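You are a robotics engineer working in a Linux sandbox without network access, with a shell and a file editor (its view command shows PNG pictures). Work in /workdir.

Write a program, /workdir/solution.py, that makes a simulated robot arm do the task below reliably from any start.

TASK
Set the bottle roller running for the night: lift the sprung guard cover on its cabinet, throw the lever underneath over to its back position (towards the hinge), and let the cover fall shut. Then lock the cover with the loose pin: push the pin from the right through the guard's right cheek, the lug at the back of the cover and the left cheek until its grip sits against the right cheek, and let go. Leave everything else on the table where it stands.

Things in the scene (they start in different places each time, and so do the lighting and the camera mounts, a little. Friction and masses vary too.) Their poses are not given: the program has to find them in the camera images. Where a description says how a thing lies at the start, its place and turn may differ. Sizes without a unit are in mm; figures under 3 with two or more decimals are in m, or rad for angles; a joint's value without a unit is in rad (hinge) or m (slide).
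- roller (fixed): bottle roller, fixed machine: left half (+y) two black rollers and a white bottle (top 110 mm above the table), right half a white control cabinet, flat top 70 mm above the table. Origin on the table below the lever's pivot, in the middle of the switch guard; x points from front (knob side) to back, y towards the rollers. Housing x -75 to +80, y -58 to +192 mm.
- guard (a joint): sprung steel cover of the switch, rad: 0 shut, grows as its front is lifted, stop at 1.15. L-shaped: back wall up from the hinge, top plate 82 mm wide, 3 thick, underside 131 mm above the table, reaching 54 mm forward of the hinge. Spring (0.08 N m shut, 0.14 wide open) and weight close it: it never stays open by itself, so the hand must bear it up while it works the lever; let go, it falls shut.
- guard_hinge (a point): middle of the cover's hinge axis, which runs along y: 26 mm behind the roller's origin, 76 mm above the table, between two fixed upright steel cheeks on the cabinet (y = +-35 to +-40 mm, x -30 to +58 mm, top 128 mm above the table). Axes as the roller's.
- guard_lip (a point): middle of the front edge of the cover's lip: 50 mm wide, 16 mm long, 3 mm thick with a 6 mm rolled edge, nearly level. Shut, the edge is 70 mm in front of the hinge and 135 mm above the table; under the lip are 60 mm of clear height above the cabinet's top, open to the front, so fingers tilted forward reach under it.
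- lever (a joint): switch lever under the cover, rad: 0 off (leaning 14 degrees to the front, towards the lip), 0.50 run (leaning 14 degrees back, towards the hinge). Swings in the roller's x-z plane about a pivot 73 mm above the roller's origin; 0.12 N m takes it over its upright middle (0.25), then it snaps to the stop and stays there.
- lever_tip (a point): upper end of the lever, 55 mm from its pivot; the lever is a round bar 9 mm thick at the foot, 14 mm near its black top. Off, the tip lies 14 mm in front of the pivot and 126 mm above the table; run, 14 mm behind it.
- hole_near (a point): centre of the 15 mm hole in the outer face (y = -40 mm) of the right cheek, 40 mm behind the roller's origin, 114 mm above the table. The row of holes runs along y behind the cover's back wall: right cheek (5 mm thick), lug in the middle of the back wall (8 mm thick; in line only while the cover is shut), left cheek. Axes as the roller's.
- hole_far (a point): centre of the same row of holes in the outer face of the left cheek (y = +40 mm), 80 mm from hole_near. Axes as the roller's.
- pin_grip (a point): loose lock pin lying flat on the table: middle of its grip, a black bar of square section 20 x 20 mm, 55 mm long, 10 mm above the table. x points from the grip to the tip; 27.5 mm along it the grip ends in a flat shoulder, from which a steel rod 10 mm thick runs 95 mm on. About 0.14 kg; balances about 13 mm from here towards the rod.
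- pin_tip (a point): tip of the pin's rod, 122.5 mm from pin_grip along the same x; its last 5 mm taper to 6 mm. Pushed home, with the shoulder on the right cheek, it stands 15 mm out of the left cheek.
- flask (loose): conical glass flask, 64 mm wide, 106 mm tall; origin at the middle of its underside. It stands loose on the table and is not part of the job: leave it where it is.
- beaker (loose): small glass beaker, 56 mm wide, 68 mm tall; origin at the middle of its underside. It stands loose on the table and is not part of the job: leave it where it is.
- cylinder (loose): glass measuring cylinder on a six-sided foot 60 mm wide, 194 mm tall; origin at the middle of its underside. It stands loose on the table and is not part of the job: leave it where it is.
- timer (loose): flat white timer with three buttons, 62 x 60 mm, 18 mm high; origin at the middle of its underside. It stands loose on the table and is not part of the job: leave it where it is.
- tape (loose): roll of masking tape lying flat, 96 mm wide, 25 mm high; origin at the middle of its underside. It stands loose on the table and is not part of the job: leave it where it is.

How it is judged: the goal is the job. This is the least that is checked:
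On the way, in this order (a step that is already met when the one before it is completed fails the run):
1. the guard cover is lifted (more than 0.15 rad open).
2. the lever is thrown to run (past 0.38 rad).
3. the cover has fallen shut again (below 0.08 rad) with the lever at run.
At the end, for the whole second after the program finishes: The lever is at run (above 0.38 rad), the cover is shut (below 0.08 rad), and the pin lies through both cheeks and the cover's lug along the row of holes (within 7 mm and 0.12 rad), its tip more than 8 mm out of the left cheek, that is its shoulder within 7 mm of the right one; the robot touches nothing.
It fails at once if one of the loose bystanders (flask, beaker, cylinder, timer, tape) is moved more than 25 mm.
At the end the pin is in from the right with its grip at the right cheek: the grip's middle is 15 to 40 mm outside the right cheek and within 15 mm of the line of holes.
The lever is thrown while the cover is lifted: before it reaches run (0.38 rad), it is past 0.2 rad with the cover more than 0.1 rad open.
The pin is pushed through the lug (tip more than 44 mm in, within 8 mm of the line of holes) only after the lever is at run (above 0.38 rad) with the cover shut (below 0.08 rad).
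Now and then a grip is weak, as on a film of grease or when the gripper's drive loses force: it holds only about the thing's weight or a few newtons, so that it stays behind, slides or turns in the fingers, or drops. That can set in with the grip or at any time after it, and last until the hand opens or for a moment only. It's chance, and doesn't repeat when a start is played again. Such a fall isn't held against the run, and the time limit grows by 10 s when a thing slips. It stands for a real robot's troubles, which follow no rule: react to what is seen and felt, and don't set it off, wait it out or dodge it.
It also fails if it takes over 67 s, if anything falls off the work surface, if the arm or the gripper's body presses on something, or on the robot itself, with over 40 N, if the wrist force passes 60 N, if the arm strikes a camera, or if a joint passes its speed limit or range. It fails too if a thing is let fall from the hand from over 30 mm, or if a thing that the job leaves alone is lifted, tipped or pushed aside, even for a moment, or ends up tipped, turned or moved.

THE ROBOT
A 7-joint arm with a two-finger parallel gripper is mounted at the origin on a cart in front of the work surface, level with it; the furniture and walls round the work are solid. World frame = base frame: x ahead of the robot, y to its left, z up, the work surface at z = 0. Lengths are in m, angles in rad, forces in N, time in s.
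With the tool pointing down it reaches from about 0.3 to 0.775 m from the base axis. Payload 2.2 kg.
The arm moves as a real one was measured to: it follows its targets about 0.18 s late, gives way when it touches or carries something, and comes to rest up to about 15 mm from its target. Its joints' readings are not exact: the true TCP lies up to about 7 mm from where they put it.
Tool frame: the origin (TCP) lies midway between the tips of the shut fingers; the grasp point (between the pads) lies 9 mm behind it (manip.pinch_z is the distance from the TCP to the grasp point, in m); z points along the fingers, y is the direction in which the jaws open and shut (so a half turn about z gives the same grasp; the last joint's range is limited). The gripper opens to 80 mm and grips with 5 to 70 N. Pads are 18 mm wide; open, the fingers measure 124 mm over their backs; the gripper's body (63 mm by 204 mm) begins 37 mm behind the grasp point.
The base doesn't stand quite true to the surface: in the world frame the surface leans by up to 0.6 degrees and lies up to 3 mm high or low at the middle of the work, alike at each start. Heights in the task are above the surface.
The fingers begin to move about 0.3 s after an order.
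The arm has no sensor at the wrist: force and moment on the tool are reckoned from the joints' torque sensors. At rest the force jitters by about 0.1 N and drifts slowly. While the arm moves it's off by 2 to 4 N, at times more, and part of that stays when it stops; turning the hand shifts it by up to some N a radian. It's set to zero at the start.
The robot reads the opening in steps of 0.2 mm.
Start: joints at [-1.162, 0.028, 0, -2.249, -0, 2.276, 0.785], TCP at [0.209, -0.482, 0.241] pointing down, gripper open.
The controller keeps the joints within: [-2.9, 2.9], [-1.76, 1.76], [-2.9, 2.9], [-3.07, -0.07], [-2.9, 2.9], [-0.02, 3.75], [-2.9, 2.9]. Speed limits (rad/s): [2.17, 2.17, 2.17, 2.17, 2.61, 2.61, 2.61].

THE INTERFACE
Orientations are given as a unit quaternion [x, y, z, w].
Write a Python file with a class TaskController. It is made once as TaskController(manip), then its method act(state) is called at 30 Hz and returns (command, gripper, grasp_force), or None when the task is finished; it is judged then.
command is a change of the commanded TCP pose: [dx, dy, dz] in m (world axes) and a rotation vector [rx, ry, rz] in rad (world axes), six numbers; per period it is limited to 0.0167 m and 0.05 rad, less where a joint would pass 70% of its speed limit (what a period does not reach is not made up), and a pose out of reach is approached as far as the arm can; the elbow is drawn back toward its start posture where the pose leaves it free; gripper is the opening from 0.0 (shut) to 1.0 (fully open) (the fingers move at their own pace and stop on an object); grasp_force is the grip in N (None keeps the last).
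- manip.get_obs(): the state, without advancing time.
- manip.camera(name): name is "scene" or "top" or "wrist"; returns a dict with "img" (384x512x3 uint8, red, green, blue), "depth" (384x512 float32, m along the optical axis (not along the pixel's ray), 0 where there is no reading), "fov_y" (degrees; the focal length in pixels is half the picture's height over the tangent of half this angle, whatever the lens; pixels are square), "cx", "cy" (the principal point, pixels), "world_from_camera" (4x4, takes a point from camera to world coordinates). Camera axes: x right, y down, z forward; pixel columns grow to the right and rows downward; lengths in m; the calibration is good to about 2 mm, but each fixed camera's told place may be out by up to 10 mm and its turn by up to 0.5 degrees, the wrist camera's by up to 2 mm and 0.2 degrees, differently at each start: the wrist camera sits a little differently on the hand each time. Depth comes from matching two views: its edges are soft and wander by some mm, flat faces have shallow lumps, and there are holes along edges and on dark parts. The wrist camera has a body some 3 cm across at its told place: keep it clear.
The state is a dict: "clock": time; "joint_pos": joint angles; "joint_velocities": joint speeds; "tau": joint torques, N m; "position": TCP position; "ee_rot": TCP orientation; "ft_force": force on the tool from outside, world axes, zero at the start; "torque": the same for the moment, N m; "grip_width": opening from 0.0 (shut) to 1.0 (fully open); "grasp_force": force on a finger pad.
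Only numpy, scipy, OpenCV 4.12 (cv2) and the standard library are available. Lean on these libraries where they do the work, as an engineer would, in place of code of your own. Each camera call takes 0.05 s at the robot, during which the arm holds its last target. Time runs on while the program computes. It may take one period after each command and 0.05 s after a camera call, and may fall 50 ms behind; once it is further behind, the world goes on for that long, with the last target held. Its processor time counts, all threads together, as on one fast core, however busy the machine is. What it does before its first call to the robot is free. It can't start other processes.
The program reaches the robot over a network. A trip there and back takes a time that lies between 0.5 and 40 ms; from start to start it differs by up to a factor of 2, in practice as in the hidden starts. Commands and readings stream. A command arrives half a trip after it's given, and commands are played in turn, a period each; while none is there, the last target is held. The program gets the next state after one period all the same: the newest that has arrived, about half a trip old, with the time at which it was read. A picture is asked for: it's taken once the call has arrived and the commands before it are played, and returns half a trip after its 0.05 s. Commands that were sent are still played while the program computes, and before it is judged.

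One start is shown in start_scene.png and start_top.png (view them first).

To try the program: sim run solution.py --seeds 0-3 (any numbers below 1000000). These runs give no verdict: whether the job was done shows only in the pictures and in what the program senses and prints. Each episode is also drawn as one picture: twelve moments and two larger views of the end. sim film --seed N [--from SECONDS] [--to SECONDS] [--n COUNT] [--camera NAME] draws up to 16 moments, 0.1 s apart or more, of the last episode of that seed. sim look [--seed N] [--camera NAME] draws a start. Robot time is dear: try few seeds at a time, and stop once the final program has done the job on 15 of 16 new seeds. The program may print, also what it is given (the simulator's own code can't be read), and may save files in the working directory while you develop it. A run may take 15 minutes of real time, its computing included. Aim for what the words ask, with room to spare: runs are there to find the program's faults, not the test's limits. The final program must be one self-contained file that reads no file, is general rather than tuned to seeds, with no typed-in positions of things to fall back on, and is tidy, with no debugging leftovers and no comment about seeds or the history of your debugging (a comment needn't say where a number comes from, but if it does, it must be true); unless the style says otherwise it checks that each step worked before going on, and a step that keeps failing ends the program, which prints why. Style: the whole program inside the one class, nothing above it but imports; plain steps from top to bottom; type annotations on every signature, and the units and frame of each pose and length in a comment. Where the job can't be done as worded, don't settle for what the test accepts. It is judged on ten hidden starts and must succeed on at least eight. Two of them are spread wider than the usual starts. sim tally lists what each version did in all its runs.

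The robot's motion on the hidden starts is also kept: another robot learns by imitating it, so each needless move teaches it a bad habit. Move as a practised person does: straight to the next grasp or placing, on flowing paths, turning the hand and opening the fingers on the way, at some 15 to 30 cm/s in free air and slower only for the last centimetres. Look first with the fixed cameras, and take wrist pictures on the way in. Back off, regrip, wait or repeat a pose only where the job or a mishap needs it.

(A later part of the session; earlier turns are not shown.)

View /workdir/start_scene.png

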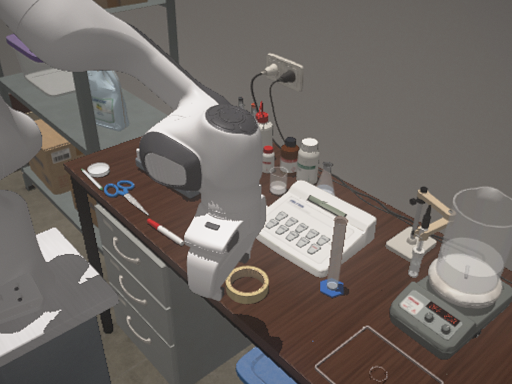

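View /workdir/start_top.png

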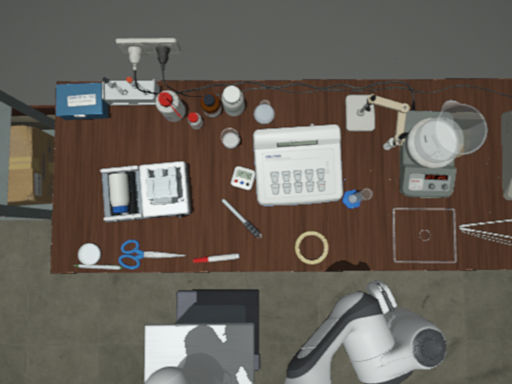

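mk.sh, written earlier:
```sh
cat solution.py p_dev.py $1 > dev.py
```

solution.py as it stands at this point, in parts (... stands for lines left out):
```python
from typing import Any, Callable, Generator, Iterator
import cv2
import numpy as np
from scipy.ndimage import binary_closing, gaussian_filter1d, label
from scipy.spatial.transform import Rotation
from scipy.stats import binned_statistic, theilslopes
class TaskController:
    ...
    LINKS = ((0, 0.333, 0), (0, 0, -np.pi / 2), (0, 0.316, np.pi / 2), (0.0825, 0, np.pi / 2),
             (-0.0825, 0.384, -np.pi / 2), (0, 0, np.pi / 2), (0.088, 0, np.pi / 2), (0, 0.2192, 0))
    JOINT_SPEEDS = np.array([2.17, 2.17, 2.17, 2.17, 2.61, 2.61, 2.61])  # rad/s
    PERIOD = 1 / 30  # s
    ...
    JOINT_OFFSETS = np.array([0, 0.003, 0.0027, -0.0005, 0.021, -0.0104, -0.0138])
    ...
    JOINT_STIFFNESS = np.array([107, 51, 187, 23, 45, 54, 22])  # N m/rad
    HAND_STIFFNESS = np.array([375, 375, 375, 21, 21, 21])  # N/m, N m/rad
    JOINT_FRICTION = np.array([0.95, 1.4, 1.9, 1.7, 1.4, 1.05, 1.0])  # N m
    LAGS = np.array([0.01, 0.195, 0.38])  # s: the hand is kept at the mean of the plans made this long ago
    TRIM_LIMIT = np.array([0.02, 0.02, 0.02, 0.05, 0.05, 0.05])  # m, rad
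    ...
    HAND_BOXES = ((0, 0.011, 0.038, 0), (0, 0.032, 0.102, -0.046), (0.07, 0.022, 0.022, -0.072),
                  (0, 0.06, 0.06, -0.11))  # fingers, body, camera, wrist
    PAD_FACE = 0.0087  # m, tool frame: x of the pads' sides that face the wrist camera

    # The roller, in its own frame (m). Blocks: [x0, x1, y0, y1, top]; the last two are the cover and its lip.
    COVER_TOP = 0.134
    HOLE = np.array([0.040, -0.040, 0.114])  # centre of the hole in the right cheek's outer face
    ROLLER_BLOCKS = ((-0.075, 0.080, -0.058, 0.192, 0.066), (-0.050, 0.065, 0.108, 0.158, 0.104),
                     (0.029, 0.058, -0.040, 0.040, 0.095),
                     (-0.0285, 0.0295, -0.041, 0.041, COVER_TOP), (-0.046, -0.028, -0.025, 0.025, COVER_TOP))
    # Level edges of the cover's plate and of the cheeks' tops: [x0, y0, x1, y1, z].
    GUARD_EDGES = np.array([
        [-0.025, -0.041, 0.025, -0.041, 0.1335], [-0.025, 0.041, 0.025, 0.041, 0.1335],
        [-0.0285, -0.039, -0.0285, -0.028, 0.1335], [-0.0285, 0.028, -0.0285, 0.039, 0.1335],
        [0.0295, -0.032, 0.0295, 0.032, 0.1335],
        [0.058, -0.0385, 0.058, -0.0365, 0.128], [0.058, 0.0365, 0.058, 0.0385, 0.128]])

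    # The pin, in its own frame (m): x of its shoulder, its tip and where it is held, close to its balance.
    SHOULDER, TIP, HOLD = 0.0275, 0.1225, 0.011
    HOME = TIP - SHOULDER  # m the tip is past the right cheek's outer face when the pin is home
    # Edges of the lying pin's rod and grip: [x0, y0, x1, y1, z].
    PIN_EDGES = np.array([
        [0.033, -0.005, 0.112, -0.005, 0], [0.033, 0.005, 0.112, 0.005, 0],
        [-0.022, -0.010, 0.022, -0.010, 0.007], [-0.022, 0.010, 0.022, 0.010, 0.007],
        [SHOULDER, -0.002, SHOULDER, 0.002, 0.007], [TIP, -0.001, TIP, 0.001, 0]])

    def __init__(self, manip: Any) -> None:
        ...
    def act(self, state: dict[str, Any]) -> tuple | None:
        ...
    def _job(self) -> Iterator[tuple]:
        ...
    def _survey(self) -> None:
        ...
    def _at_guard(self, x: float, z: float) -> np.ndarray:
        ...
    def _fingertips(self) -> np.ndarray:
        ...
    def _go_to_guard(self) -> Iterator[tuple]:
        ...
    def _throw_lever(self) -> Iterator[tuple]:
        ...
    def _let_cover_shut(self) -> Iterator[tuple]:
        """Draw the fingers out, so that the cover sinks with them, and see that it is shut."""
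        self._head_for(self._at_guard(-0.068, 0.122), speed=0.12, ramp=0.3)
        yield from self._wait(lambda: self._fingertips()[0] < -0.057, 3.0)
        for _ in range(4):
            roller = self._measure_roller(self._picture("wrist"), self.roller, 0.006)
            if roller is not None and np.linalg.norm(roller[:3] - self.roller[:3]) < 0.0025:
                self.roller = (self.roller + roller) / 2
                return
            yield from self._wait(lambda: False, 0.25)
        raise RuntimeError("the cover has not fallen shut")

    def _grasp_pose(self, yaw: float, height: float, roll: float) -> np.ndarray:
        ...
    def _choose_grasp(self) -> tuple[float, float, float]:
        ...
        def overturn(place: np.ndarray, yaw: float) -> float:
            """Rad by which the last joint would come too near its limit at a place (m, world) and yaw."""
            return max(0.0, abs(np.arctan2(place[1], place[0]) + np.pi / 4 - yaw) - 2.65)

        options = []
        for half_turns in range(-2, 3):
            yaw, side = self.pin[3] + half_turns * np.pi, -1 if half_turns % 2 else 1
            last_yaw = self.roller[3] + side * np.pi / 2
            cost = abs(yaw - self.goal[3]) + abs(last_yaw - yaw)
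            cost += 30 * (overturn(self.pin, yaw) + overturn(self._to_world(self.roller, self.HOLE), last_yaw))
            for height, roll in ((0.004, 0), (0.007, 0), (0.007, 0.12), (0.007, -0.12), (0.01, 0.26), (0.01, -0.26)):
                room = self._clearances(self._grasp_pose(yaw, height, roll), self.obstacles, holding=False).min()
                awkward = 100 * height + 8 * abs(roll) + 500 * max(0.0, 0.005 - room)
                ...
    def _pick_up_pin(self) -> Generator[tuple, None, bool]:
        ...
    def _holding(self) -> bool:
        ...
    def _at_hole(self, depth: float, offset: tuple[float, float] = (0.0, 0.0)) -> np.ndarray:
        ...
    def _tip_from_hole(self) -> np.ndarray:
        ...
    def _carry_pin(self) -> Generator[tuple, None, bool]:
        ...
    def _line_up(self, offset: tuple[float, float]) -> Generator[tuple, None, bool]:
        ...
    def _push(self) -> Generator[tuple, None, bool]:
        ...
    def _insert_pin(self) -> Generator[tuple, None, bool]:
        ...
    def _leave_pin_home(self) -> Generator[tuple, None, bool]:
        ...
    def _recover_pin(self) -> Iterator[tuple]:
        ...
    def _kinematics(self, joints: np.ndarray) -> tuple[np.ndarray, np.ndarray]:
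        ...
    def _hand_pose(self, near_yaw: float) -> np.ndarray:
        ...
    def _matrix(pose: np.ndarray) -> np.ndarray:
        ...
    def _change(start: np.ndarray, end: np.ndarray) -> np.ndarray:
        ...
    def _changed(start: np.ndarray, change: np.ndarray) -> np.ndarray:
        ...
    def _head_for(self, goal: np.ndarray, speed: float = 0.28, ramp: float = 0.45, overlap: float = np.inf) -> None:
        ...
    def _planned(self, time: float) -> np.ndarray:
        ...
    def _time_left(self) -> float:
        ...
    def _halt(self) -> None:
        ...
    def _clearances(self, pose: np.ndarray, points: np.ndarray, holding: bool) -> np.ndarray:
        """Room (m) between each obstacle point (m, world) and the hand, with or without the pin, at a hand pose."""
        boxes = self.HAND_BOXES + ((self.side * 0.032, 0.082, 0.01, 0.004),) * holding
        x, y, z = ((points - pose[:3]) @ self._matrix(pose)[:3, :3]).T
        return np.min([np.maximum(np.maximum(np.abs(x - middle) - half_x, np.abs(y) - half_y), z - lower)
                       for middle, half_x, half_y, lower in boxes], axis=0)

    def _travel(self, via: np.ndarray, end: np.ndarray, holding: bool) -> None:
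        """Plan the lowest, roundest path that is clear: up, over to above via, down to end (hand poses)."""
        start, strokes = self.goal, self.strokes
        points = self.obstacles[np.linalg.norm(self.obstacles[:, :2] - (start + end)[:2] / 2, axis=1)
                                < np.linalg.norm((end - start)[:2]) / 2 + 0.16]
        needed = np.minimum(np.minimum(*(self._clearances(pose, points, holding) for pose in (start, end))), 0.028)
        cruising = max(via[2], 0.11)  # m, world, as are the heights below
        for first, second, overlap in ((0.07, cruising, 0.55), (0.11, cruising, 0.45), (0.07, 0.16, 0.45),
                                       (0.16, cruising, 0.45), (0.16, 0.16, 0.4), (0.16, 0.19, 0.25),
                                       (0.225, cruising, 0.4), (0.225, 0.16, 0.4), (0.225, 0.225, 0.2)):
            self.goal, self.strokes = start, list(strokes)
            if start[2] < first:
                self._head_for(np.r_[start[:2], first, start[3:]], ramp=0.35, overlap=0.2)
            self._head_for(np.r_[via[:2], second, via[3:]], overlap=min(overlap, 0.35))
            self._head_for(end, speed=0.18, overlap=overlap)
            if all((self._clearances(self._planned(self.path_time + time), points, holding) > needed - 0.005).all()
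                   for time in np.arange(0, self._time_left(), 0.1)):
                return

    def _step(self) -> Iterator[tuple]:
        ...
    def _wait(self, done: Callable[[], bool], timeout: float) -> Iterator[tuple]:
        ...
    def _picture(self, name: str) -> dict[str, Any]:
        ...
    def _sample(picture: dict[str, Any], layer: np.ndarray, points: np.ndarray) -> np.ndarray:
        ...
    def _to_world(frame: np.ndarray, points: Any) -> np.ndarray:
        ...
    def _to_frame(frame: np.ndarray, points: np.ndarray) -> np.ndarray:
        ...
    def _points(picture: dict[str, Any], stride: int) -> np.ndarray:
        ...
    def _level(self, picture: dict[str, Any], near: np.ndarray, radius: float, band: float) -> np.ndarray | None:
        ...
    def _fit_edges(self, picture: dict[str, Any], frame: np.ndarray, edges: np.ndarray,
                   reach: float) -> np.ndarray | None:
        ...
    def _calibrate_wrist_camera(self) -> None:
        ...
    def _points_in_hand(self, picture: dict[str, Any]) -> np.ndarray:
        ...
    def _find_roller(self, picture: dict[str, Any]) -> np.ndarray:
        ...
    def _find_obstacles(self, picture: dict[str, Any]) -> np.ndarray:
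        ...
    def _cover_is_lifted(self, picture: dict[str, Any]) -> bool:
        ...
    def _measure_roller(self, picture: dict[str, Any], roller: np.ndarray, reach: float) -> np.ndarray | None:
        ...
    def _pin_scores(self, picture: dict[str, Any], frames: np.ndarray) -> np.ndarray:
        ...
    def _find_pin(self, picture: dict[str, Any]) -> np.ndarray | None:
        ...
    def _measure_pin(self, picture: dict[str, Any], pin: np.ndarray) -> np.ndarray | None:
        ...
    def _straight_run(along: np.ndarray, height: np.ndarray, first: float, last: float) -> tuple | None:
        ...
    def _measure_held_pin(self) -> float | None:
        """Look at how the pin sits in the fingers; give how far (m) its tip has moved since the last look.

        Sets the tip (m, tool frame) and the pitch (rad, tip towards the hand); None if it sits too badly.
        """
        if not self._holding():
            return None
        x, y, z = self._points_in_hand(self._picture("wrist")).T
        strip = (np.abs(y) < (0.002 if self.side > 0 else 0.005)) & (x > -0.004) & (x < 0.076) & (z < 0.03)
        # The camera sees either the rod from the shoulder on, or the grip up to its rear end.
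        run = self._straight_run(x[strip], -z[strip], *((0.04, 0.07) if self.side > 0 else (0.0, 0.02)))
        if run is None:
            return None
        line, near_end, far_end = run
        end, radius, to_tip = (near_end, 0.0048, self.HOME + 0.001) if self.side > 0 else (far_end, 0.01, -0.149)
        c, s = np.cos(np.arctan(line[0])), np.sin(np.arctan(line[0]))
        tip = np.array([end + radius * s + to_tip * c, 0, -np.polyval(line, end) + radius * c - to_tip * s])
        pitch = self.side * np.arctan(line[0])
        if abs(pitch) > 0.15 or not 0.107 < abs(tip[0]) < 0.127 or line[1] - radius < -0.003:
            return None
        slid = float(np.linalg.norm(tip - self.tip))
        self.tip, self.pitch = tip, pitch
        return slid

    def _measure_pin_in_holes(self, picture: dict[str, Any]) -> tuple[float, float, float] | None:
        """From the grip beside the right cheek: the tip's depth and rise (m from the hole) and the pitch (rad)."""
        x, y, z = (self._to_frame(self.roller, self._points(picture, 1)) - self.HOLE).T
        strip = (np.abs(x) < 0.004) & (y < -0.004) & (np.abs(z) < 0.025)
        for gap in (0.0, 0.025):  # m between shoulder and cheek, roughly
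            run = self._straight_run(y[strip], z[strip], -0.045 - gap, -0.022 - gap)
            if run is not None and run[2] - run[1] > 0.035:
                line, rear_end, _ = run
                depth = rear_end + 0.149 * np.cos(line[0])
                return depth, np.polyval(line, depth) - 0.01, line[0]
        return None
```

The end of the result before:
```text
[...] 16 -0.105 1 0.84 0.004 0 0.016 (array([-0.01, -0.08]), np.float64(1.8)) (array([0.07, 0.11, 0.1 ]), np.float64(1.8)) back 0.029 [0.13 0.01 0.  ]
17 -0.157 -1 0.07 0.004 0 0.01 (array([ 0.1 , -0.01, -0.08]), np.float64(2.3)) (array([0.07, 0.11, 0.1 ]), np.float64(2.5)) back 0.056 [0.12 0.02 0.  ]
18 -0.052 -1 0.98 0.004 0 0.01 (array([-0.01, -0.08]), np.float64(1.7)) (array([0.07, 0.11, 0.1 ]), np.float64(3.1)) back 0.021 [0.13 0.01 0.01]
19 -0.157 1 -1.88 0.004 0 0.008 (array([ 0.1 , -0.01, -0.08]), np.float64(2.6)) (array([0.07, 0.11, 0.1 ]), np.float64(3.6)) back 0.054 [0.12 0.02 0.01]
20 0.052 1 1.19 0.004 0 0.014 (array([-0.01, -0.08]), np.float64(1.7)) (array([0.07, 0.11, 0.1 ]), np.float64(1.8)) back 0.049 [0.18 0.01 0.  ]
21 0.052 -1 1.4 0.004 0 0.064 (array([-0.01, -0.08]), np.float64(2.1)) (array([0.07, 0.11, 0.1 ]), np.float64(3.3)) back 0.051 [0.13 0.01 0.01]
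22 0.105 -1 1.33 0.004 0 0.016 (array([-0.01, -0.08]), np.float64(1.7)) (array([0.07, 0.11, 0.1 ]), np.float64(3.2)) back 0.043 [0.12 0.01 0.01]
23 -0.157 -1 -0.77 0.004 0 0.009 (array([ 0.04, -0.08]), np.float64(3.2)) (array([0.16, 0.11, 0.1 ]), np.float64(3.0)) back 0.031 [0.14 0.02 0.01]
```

```bash
cd /workdir; python3 - <<'E'
s=open('solution.py').read()
def rep(a,b):
    global s
    assert s.count(a)==1,(a,s.count(a)); s=s.replace(a,b)
rep("self.HOME + 0.001) if self.side > 0 else (far_end, 0.01, -0.149)","self.HOME) if self.side > 0 else (far_end, 0.01, -self.LENGTH)")
rep("rear_end + 0.149 *","rear_end + self.LENGTH *")
rep("    HOME = TIP","    LENGTH = TIP + SHOULDER  # m from the grip's rear end to the tip\n    HOME = TIP")
rep("""0.0025:
                self.roller = (self.roller + roller) / 2
""","""0.003:
""")
rep("        [0.0295, -0.032, 0.0295, 0.032, 0.1335],\n","        [0.0295, -0.032, 0.0295, 0.032, 0.1335],\n        [-0.040, -0.025, -0.030, -0.025, 0.134], [-0.040, 0.025, -0.030, 0.025, 0.134],\n")
rep("of the cover's plate and of","of the cover's plate, of its lip and of")
rep("cruising = max(via[2], 0.11)","cruising = max(via[2], np.clip(start[2], 0.11, 0.13))")
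rep("(start, end))), 0.028)","(start, end))), 0.021)")
rep("""        return np.min([np.maximum(np.maximum(np.abs(x - middle) - half_x, np.abs(y) - half_y), z - lower)
                       for middle, half_x, half_y, lower in boxes], axis=0)""","""        room = np.min([np.maximum(np.maximum(np.abs(x - middle) - half_x, np.abs(y) - half_y), z - lower)
                       for middle, half_x, half_y, lower in boxes], axis=0)
        return room - 0.012 * (points[:, 2] > 0.16)  # tall things tip easily and get a wider berth""")
rep("500 * max(0.0, 0.005 - room)","500 * max(0.0, 0.006 - room)")
open('solution.py','w').write(s)
E
sh mk.sh; cat >> t2.py <<'E'
    o=c.obstacles; o=o[(o[:,0]>.6)&(o[:,0]<.72)&(o[:,1]>-.14)&(o[:,1]<-.03)]; print('   beaker',len(o),np.sort(o[:,2])[::-1][:20:3].round(3))
E
OMP_NUM_THREADS=1 python3 t2.py | sed 's/np.float64//g;s/array//g'; sim run dev.py --seeds 9,2,15,23
```

```text
[ 0.1118  0.     -0.0099] [0.5755 0.078  0.0033 0.004 ] True False [([ 0.5766,  0.0782,  0.0033, -0.0259]), ([ 0.5763,  0.0782,  0.0035, -0.0157])]
0.11444828534177112 [ 0.114  0.    -0.01 ] 0.002477347536290549 0.01515212499999996
5.9441214734606983e-05 [ 0.114   0.     -0.0099] 0.001415619481701342 0.014586788999999989
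8.1777816721969e-05 [ 0.114   0.     -0.0098] 0.0012105068693159804 0.01466698700000002
1.6193563471788508e-05 [ 0.114   0.     -0.0098] 0.0015087210297536266 0.014963600000000077
7.860728040041173e-05 [ 0.114   0.     -0.0099] 0.002434717914324247 0.014708052000000027
((0.0936771358653412), (0.0038806421720849592), (0.06562316916007666))
[-0.1133  0.     -0.0076] [ 0.5815  0.0702  0.0029 -0.1631] True False [([ 0.5821,  0.0711,  0.0029, -0.1592]), ([ 0.5825,  0.0704,  0.003 , -0.1768])]
0.2279528559055436 [-0.1139  0.     -0.0075] -0.006794202844687472 0.013511311999999887
0.0004028544225508709 [-0.114   0.     -0.0079] -0.0035401891986822543 0.012398746000000127
0.0002788367288991068 [-0.1139  0.     -0.0076] -0.0056218395415327 0.011690854000000028
1.866992720626201e-05 [-0.1139  0.     -0.0076] -0.0059741169297993545 0.011516548000000126
5.7204896311594996e-05 [-0.1139  0.     -0.0075] -0.006338048058496264 0.011873869999999842
((0.09361146449144807), (0.0046069129058720435), (0.07199105107941411))
0 -0.209 -1 0.07 0.004 0 0.019 (([ 0.  , -0.08]), (2.5)) (([0.07, 0.11, 0.1 ]), (2.5)) back 0.046 [0.19 0.01 0.01]
   beaker 10 [0.038 0.037 0.033 0.032]
1 -0.157 1 -1.26 0.004 0 0.024 (([ 0.  , -0.08]), (2.1)) (([0.07, 0.11, 0.1 ]), (3.1)) back 0.05 [0.16 0.01 0.01]
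   beaker 15 [0.049 0.04  0.039 0.039 0.034]
2 0.209 1 -1.26 0.004 0 0.012 (([ 0.  , -0.08]), (2.7)) (([0.22, 0.22, 0.1 ]), (4.6)) back 0.012 [0.13 0.01 0.02]
   beaker 15 [0.041 0.039 0.038 0.035 0.033]
3 -0.105 1 1.19 0.004 0 0.043 (([ 0.  , -0.08]), (2.6)) (([0.07, 0.11, 0.1 ]), (2.4)) back 0.064 [0.13 0.01 0.01]
   beaker 17 [0.044 0.041 0.037 0.035 0.035 0.034]
4 -0.157 -1 -1.61 0.004 0 0.013 (([ 0.  , -0.08]), (2.3)) (([0.07, 0.11, 0.1 ]), (2.1)) back 0.015 [0.13 0.01 0.01]
   beaker 15 [0.042 0.037 0.036 0.034 0.032]
5 -0.105 1 -1.61 0.004 0 0.011 (([ 0.04,  0.  , -0.08]), (2.8)) (([0.07, 0.11, 0.1 ]), (3.4)) back 0.066 [0.13 0.02 0.01]
   beaker 8 [0.043 0.039 0.034]
6 -0.052 1 1.47 0.004 0 0.026 (([ 0.  , -0.08]), (1.9)) (([0.07, 0.11, 0.1 ]), (1.9)) back 0.04 [0.13 0.01 0.  ]
   beaker 20 [0.039 0.037 0.037 0.036 0.035 0.033 0.033]
7 0.0 1 0.98 0.004 0 0.054 (([ 0.  , -0.08]), (2.4)) (([0.07, 0.11, 0.1 ]), (2.4)) back 0.03 [0.19 0.01 0.01]
   beaker 11 [0.04  0.037 0.035 0.033]
8 0.105 -1 -1.47 0.004 0 0.015 (([ 0.  , -0.08]), (2.0)) (([0.07, 0.11, 0.1 ]), (1.9)) back 0.018 [0.15 0.01 0.  ]
   beaker 15 [0.05  0.042 0.041 0.039 0.037]
9 0.157 -1 1.19 0.004 0 0.008 (([ 0.  , -0.08]), (1.6)) (([0.11, 0.11, 0.1 ]), (3.2)) back 0.004 [0.13 0.01 0.01]
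   beaker 15 [0.05  0.041 0.038 0.037 0.034]
10 -0.157 -1 0.77 0.004 0 0.018 (([ 0.  , -0.08]), (2.3)) (([0.07, 0.11, 0.1 ]), (3.0)) back 0.032 [0.14 0.01 0.01]
   beaker 9 [0.046 0.041 0.034]
11 -0.157 -1 0.56 0.004 0 0.012 (([ 0.  , -0.08]), (1.5)) (([0.07, 0.11, 0.1 ]), (2.8)) back 0.049 [0.12 0.01 0.01]
   beaker 11 [0.047 0.043 0.038 0.034]
12 -0.157 1 1.68 0.004 0 0.01 (([ 0.  , -0.08]), (2.7)) (([0.07, 0.11, 0.1 ]), (2.4)) back 0.068 [0.12 0.01 0.01]
   beaker 12 [0.041 0.04  0.036 0.033]
13 0.209 -1 1.47 0.004 0 0.022 (([ 0.  , -0.08]), (1.8)) (([0.07, 0.11, 0.1 ]), (3.2)) back 0.01 [0.13 0.01 0.01]
   beaker 14 [0.048 0.043 0.04  0.036 0.032]
14 -0.105 1 -0.98 0.004 0 0.069 (([ 0.  , -0.08]), (2.8)) (([0.07, 0.11, 0.1 ]), (3.0)) back 0.022 [0.14 0.01 0.01]
   beaker 18 [0.046 0.044 0.038 0.038 0.035 0.033]
15 -0.157 -1 0.0 0.004 0 0.013 (([ 0.04,  0.04, -0.08]), (2.2)) (([0.07, 0.11, 0.1 ]), (2.4)) back 0.035 [0.12 0.02 0.  ]
   beaker 18 [0.057 0.045 0.044 0.038 0.036 0.036]
16 -0.105 1 0.84 0.004 0 0.016 (([ 0.  , -0.08]), (1.8)) (([0.07, 0.11, 0.1 ]), (1.8)) back 0.024 [0.12 0.01 0.  ]
   beaker 5 [0.039 0.036]
17 -0.157 -1 0.07 0.004 0 0.01 (([ 0.04,  0.  , -0.08]), (2.1)) (([0.07, 0.11, 0.1 ]), (2.5)) back 0.053 [0.12 0.01 0.  ]
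   beaker 22 [0.048 0.046 0.043 0.041 0.04  0.038 0.036]
18 -0.052 -1 0.98 0.004 0 0.01 (([ 0.  , -0.08]), (1.7)) (([0.07, 0.11, 0.1 ]), (3.1)) back 0.021 [0.22 0.01 0.01]
   beaker 8 [0.04  0.039 0.035]
19 -0.157 1 -1.88 0.004 0 0.008 (([ 0.04,  0.  , -0.08]), (2.6)) (([0.07, 0.11, 0.1 ]), (3.6)) back 0.048 [0.12 0.01 0.01]
   beaker 25 [0.044 0.041 0.039 0.038 0.038 0.037 0.035]
20 0.052 1 1.19 0.004 0 0.014 (([ 0.  , -0.08]), (1.7)) (([0.07, 0.11, 0.1 ]), (1.8)) back 0.049 [0.2  0.01 0.  ]
   beaker 12 [0.044 0.037 0.037 0.033]
21 0.052 -1 1.4 0.004 0 0.064 (([ 0.  , -0.08]), (2.1)) (([0.07, 0.11, 0.1 ]), (3.3)) back 0.051 [0.13 0.01 0.01]
   beaker 12 [0.041 0.037 0.036 0.033]
22 0.105 -1 1.33 0.004 0 0.016 (([ 0.  , -0.08]), (1.7)) (([0.07, 0.11, 0.1 ]), (3.2)) back 0.041 [0.12 0.01 0.01]
   beaker 17 [0.047 0.045 0.044 0.037 0.034 0.032]
23 -0.157 -1 -0.77 0.007 0.12 0.01 (([ 0.1 ,  0.1 , -0.07]), (4.3)) (([0.22, 0.22, 0.1 ]), (3.8)) back 0.03 [0.2  0.06 0.01]
   beaker 17 [0.042 0.041 0.04  0.039 0.037 0.035]
seed 9: ran (24.18 s, 0.2 s of it while the program computed)
  peaks (forces smoothed over 0.04 s; joint_speed as a share of its limit): {'wrist_N': 11.27, 'joint_speed': 0.61}
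  printed:
    3.1 _measure_roller [0.5956, 0.0729, 0.0037, 0.1842] [0.6114, 0.0767, 0.0, 0.1571]
    5.1 _throw_lever None [-0.0077, -0.0003, 0.1239]
    5.7 _measure_roller [0.5943, 0.0713, 0.0035, 0.1572] [0.5956, 0.0729, 0.0037, 0.1842]
    5.7 _choose_grasp (1.2566, 0.004, 0) -1
    5.7 _travel None (0.006, 0.0, -0.078)
    8.1 _measure_pin [0.4737, -0.0221, 0.0129, -1.9069] [0.4679, -0.0247, 0.0137, -1.885]
    9.5 _measure_held_pin 0.114 ([-0.1139, 0.0, -0.0045], -0.0086, 0.0196)
    9.5 _travel None (0.103, 0.002, 0.0)
    10.0 _measure_held_pin None ([-0.1139, 0.0, -0.0045], -0.0086, 0.0162)
    The pin has slipped in the fingers: laying it down for a new grip.
    10.0 _travel None (0.073, 0.0, -0.078)
    The pin is not in the fingers: looking for it.
    12.7 _recover_pin None [0.4719, -0.0171, 0.01, -1.9548]
    12.7 _choose_grasp (1.1868, 0.007, 0) -1
    12.7 _travel None (0.005, -0.1, -0.083)
    14.4 _measure_pin [0.4737, -0.0226, 0.0131, -1.9093] [0.4719, -0.0171, 0.01, -1.9548]
    15.9 _measure_held_pin 0.0031 ([-0.1139, 0.0, -0.0014], -0.0091, 0.0194)
    15.9 _travel None (0.1, 0.005, 0.0)
    16.4 _measure_held_pin 0.001 ([-0.114, 0.0, -0.0024], -0.0011, 0.0194)
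    18.7 _measure_held_pin 0.001 ([-0.1139, 0.0, -0.0014], -0.0081, 0.0194)
    19.3 _measure_held_pin 0.0 ([-0.1139, 0.0, -0.0014], -0.0085, 0.0194)
    19.5 _line_up True [-0.0007, -0.0129, -0.0007]
    21.5 _push True [0.0, 0.0931, -0.0003]
    22.8 _measure_pin_in_holes (0.0928, 0.0033, 0.0577) 
    Done: the lever is thrown, the cover is shut and the pin is home.
    saved 7
seed 2: ran (18.66 s, 0.2 s of it while the program computed)
  peaks (forces smoothed over 0.04 s; joint_speed as a share of its limit): {'wrist_N': 13.06, 'joint_speed': 0.42}
  printed:
    3.1 _measure_roller [0.5604, 0.0738, 0.002, -0.1465] [0.5686, 0.0727, 0.0, -0.1571]
    5.0 _throw_lever None [-0.0083, -0.0, 0.1249]
    5.7 _measure_roller [0.5585, 0.0737, 0.002, -0.1534] [0.5604, 0.0738, 0.002, -0.1465]
    5.7 _choose_grasp (-1.2566, 0.004, 0) 1
    5.7 _travel None (0.006, 0.0, -0.078)
    8.6 _measure_pin [0.3833, -0.2629, 0.0105, -1.2473] [0.3839, -0.2643, 0.012, -1.2566]
    10.1 _measure_held_pin 0.1133 ([0.113, 0.0, -0.0074], 0.0043, 0.0196)
    10.1 _travel None (0.066, 0.04, -0.001)
    10.6 _measure_held_pin 0.0 ([0.113, 0.0, -0.0073], 0.0045, 0.0196)
    12.7 _measure_held_pin 0.0001 ([0.113, 0.0, -0.0074], 0.0054, 0.0196)
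    13.5 _measure_held_pin 0.0 ([0.113, 0.0, -0.0074], 0.0058, 0.0196)
    13.9 _line_up True [0.0017, -0.0139, 0.0005]
    15.9 _push True [0.0019, 0.0945, -0.0]
    17.2 _measure_pin_in_holes (0.0936, 0.005, 0.0745) 
    Done: the lever is thrown, the cover is shut and the pin is home.
    saved 4
seed 15: ran (17.87 s, 0.13 s of it while the program computed)
  peaks (forces smoothed over 0.04 s; joint_speed as a share of its limit): {'wrist_N': 12.36, 'joint_speed': 0.57}
  printed:
    3.3 _measure_roller [0.5855, 0.1296, 0.0031, -0.174] [0.5886, 0.1367, 0.0, -0.1571]
    5.3 _throw_lever None [-0.0083, -0.0004, 0.1243]
    6.0 _measure_roller [0.5835, 0.1302, 0.0032, -0.1908] [0.5855, 0.1296, 0.0031, -0.174]
    6.0 _choose_grasp (0.0, 0.004, 0) -1
    6.0 _travel None (0.035, 0.0, -0.113)
    8.9 _measure_pin [0.5571, -0.045, 0.0129, -3.1081] [0.5583, -0.0506, 0.0131, -3.1416]
    10.4 _measure_held_pin 0.1141 ([-0.114, 0.0, -0.0055], -0.0036, 0.0196)
    10.4 _travel None (0.063, 0.041, 0.0)
    10.9 _measure_held_pin 0.0003 ([-0.114, 0.0, -0.0058], -0.0013, 0.0196)
    12.4 _measure_held_pin 0.0011 ([-0.113, 0.0, -0.0054], -0.0043, 0.0196)
    13.1 _measure_held_pin 0.0002 ([-0.113, 0.0, -0.0056], -0.0031, 0.0196)
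    13.1 _line_up True [0.0003, -0.0112, -0.0011]
    15.2 _push True [0.0002, 0.0944, -0.0006]
    16.5 _measure_pin_in_holes (0.0936, 0.0047, 0.0723) 
    Done: the lever is thrown, the cover is shut and the pin is home.
    saved 5
seed 23: ran (21.22 s, 0.23 s of it while the program computed)
  peaks (forces smoothed over 0.04 s; joint_speed as a share of its limit): {'wrist_N': 13.04, 'joint_speed': 0.5}
  printed:
    3.3 _measure_roller [0.5858, 0.1112, 0.004, -0.1433] [0.5886, 0.1047, 0.0, -0.1571]
    5.3 _throw_lever None [-0.0077, -0.0004, 0.1242]
    5.9 _measure_roller [0.5853, 0.1111, 0.004, -0.1397] [0.5858, 0.1112, 0.004, -0.1433]
    5.9 _choose_grasp (-0.7679, 0.007, 0.12) -1
    5.9 _travel None (0.099, 0.0, -0.174)
    11.0 _measure_pin [0.4159, -0.458, 0.0133, 2.44] [0.4151, -0.4621, 0.014, 2.3736]
    12.4 _measure_held_pin 0.113 ([-0.1129, 0.0, -0.0016], -0.0055, 0.0199)
    12.4 _travel None (0.215, 0.0, -0.109)
    12.9 _measure_held_pin 0.0007 ([-0.113, 0.0, -0.0023], 0.0002, 0.0196)
    15.7 _measure_held_pin 0.0008 ([-0.1129, 0.0, -0.0015], -0.0066, 0.0196)
    16.4 _measure_held_pin 0.0001 ([-0.1129, 0.0, -0.0016], -0.0055, 0.0196)
    16.6 _line_up True [-0.0001, -0.0145, -0.0016]
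    18.6 _push True [0.0005, 0.0937, -0.0011]
    19.9 _measure_pin_in_holes (0.0936, 0.0053, 0.074) 
    Done: the lever is thrown, the cover is shut and the pin is home.
    saved 6
seed 2 drawn, picture: /workdir/pics/film_33_2.png
seed 9 drawn, picture: /workdir/pics/film_33_9.png
seed 15 drawn, picture: /workdir/pics/film_33_15.png
seed 23 drawn, picture: /workdir/pics/film_33_23.png
4 run
```

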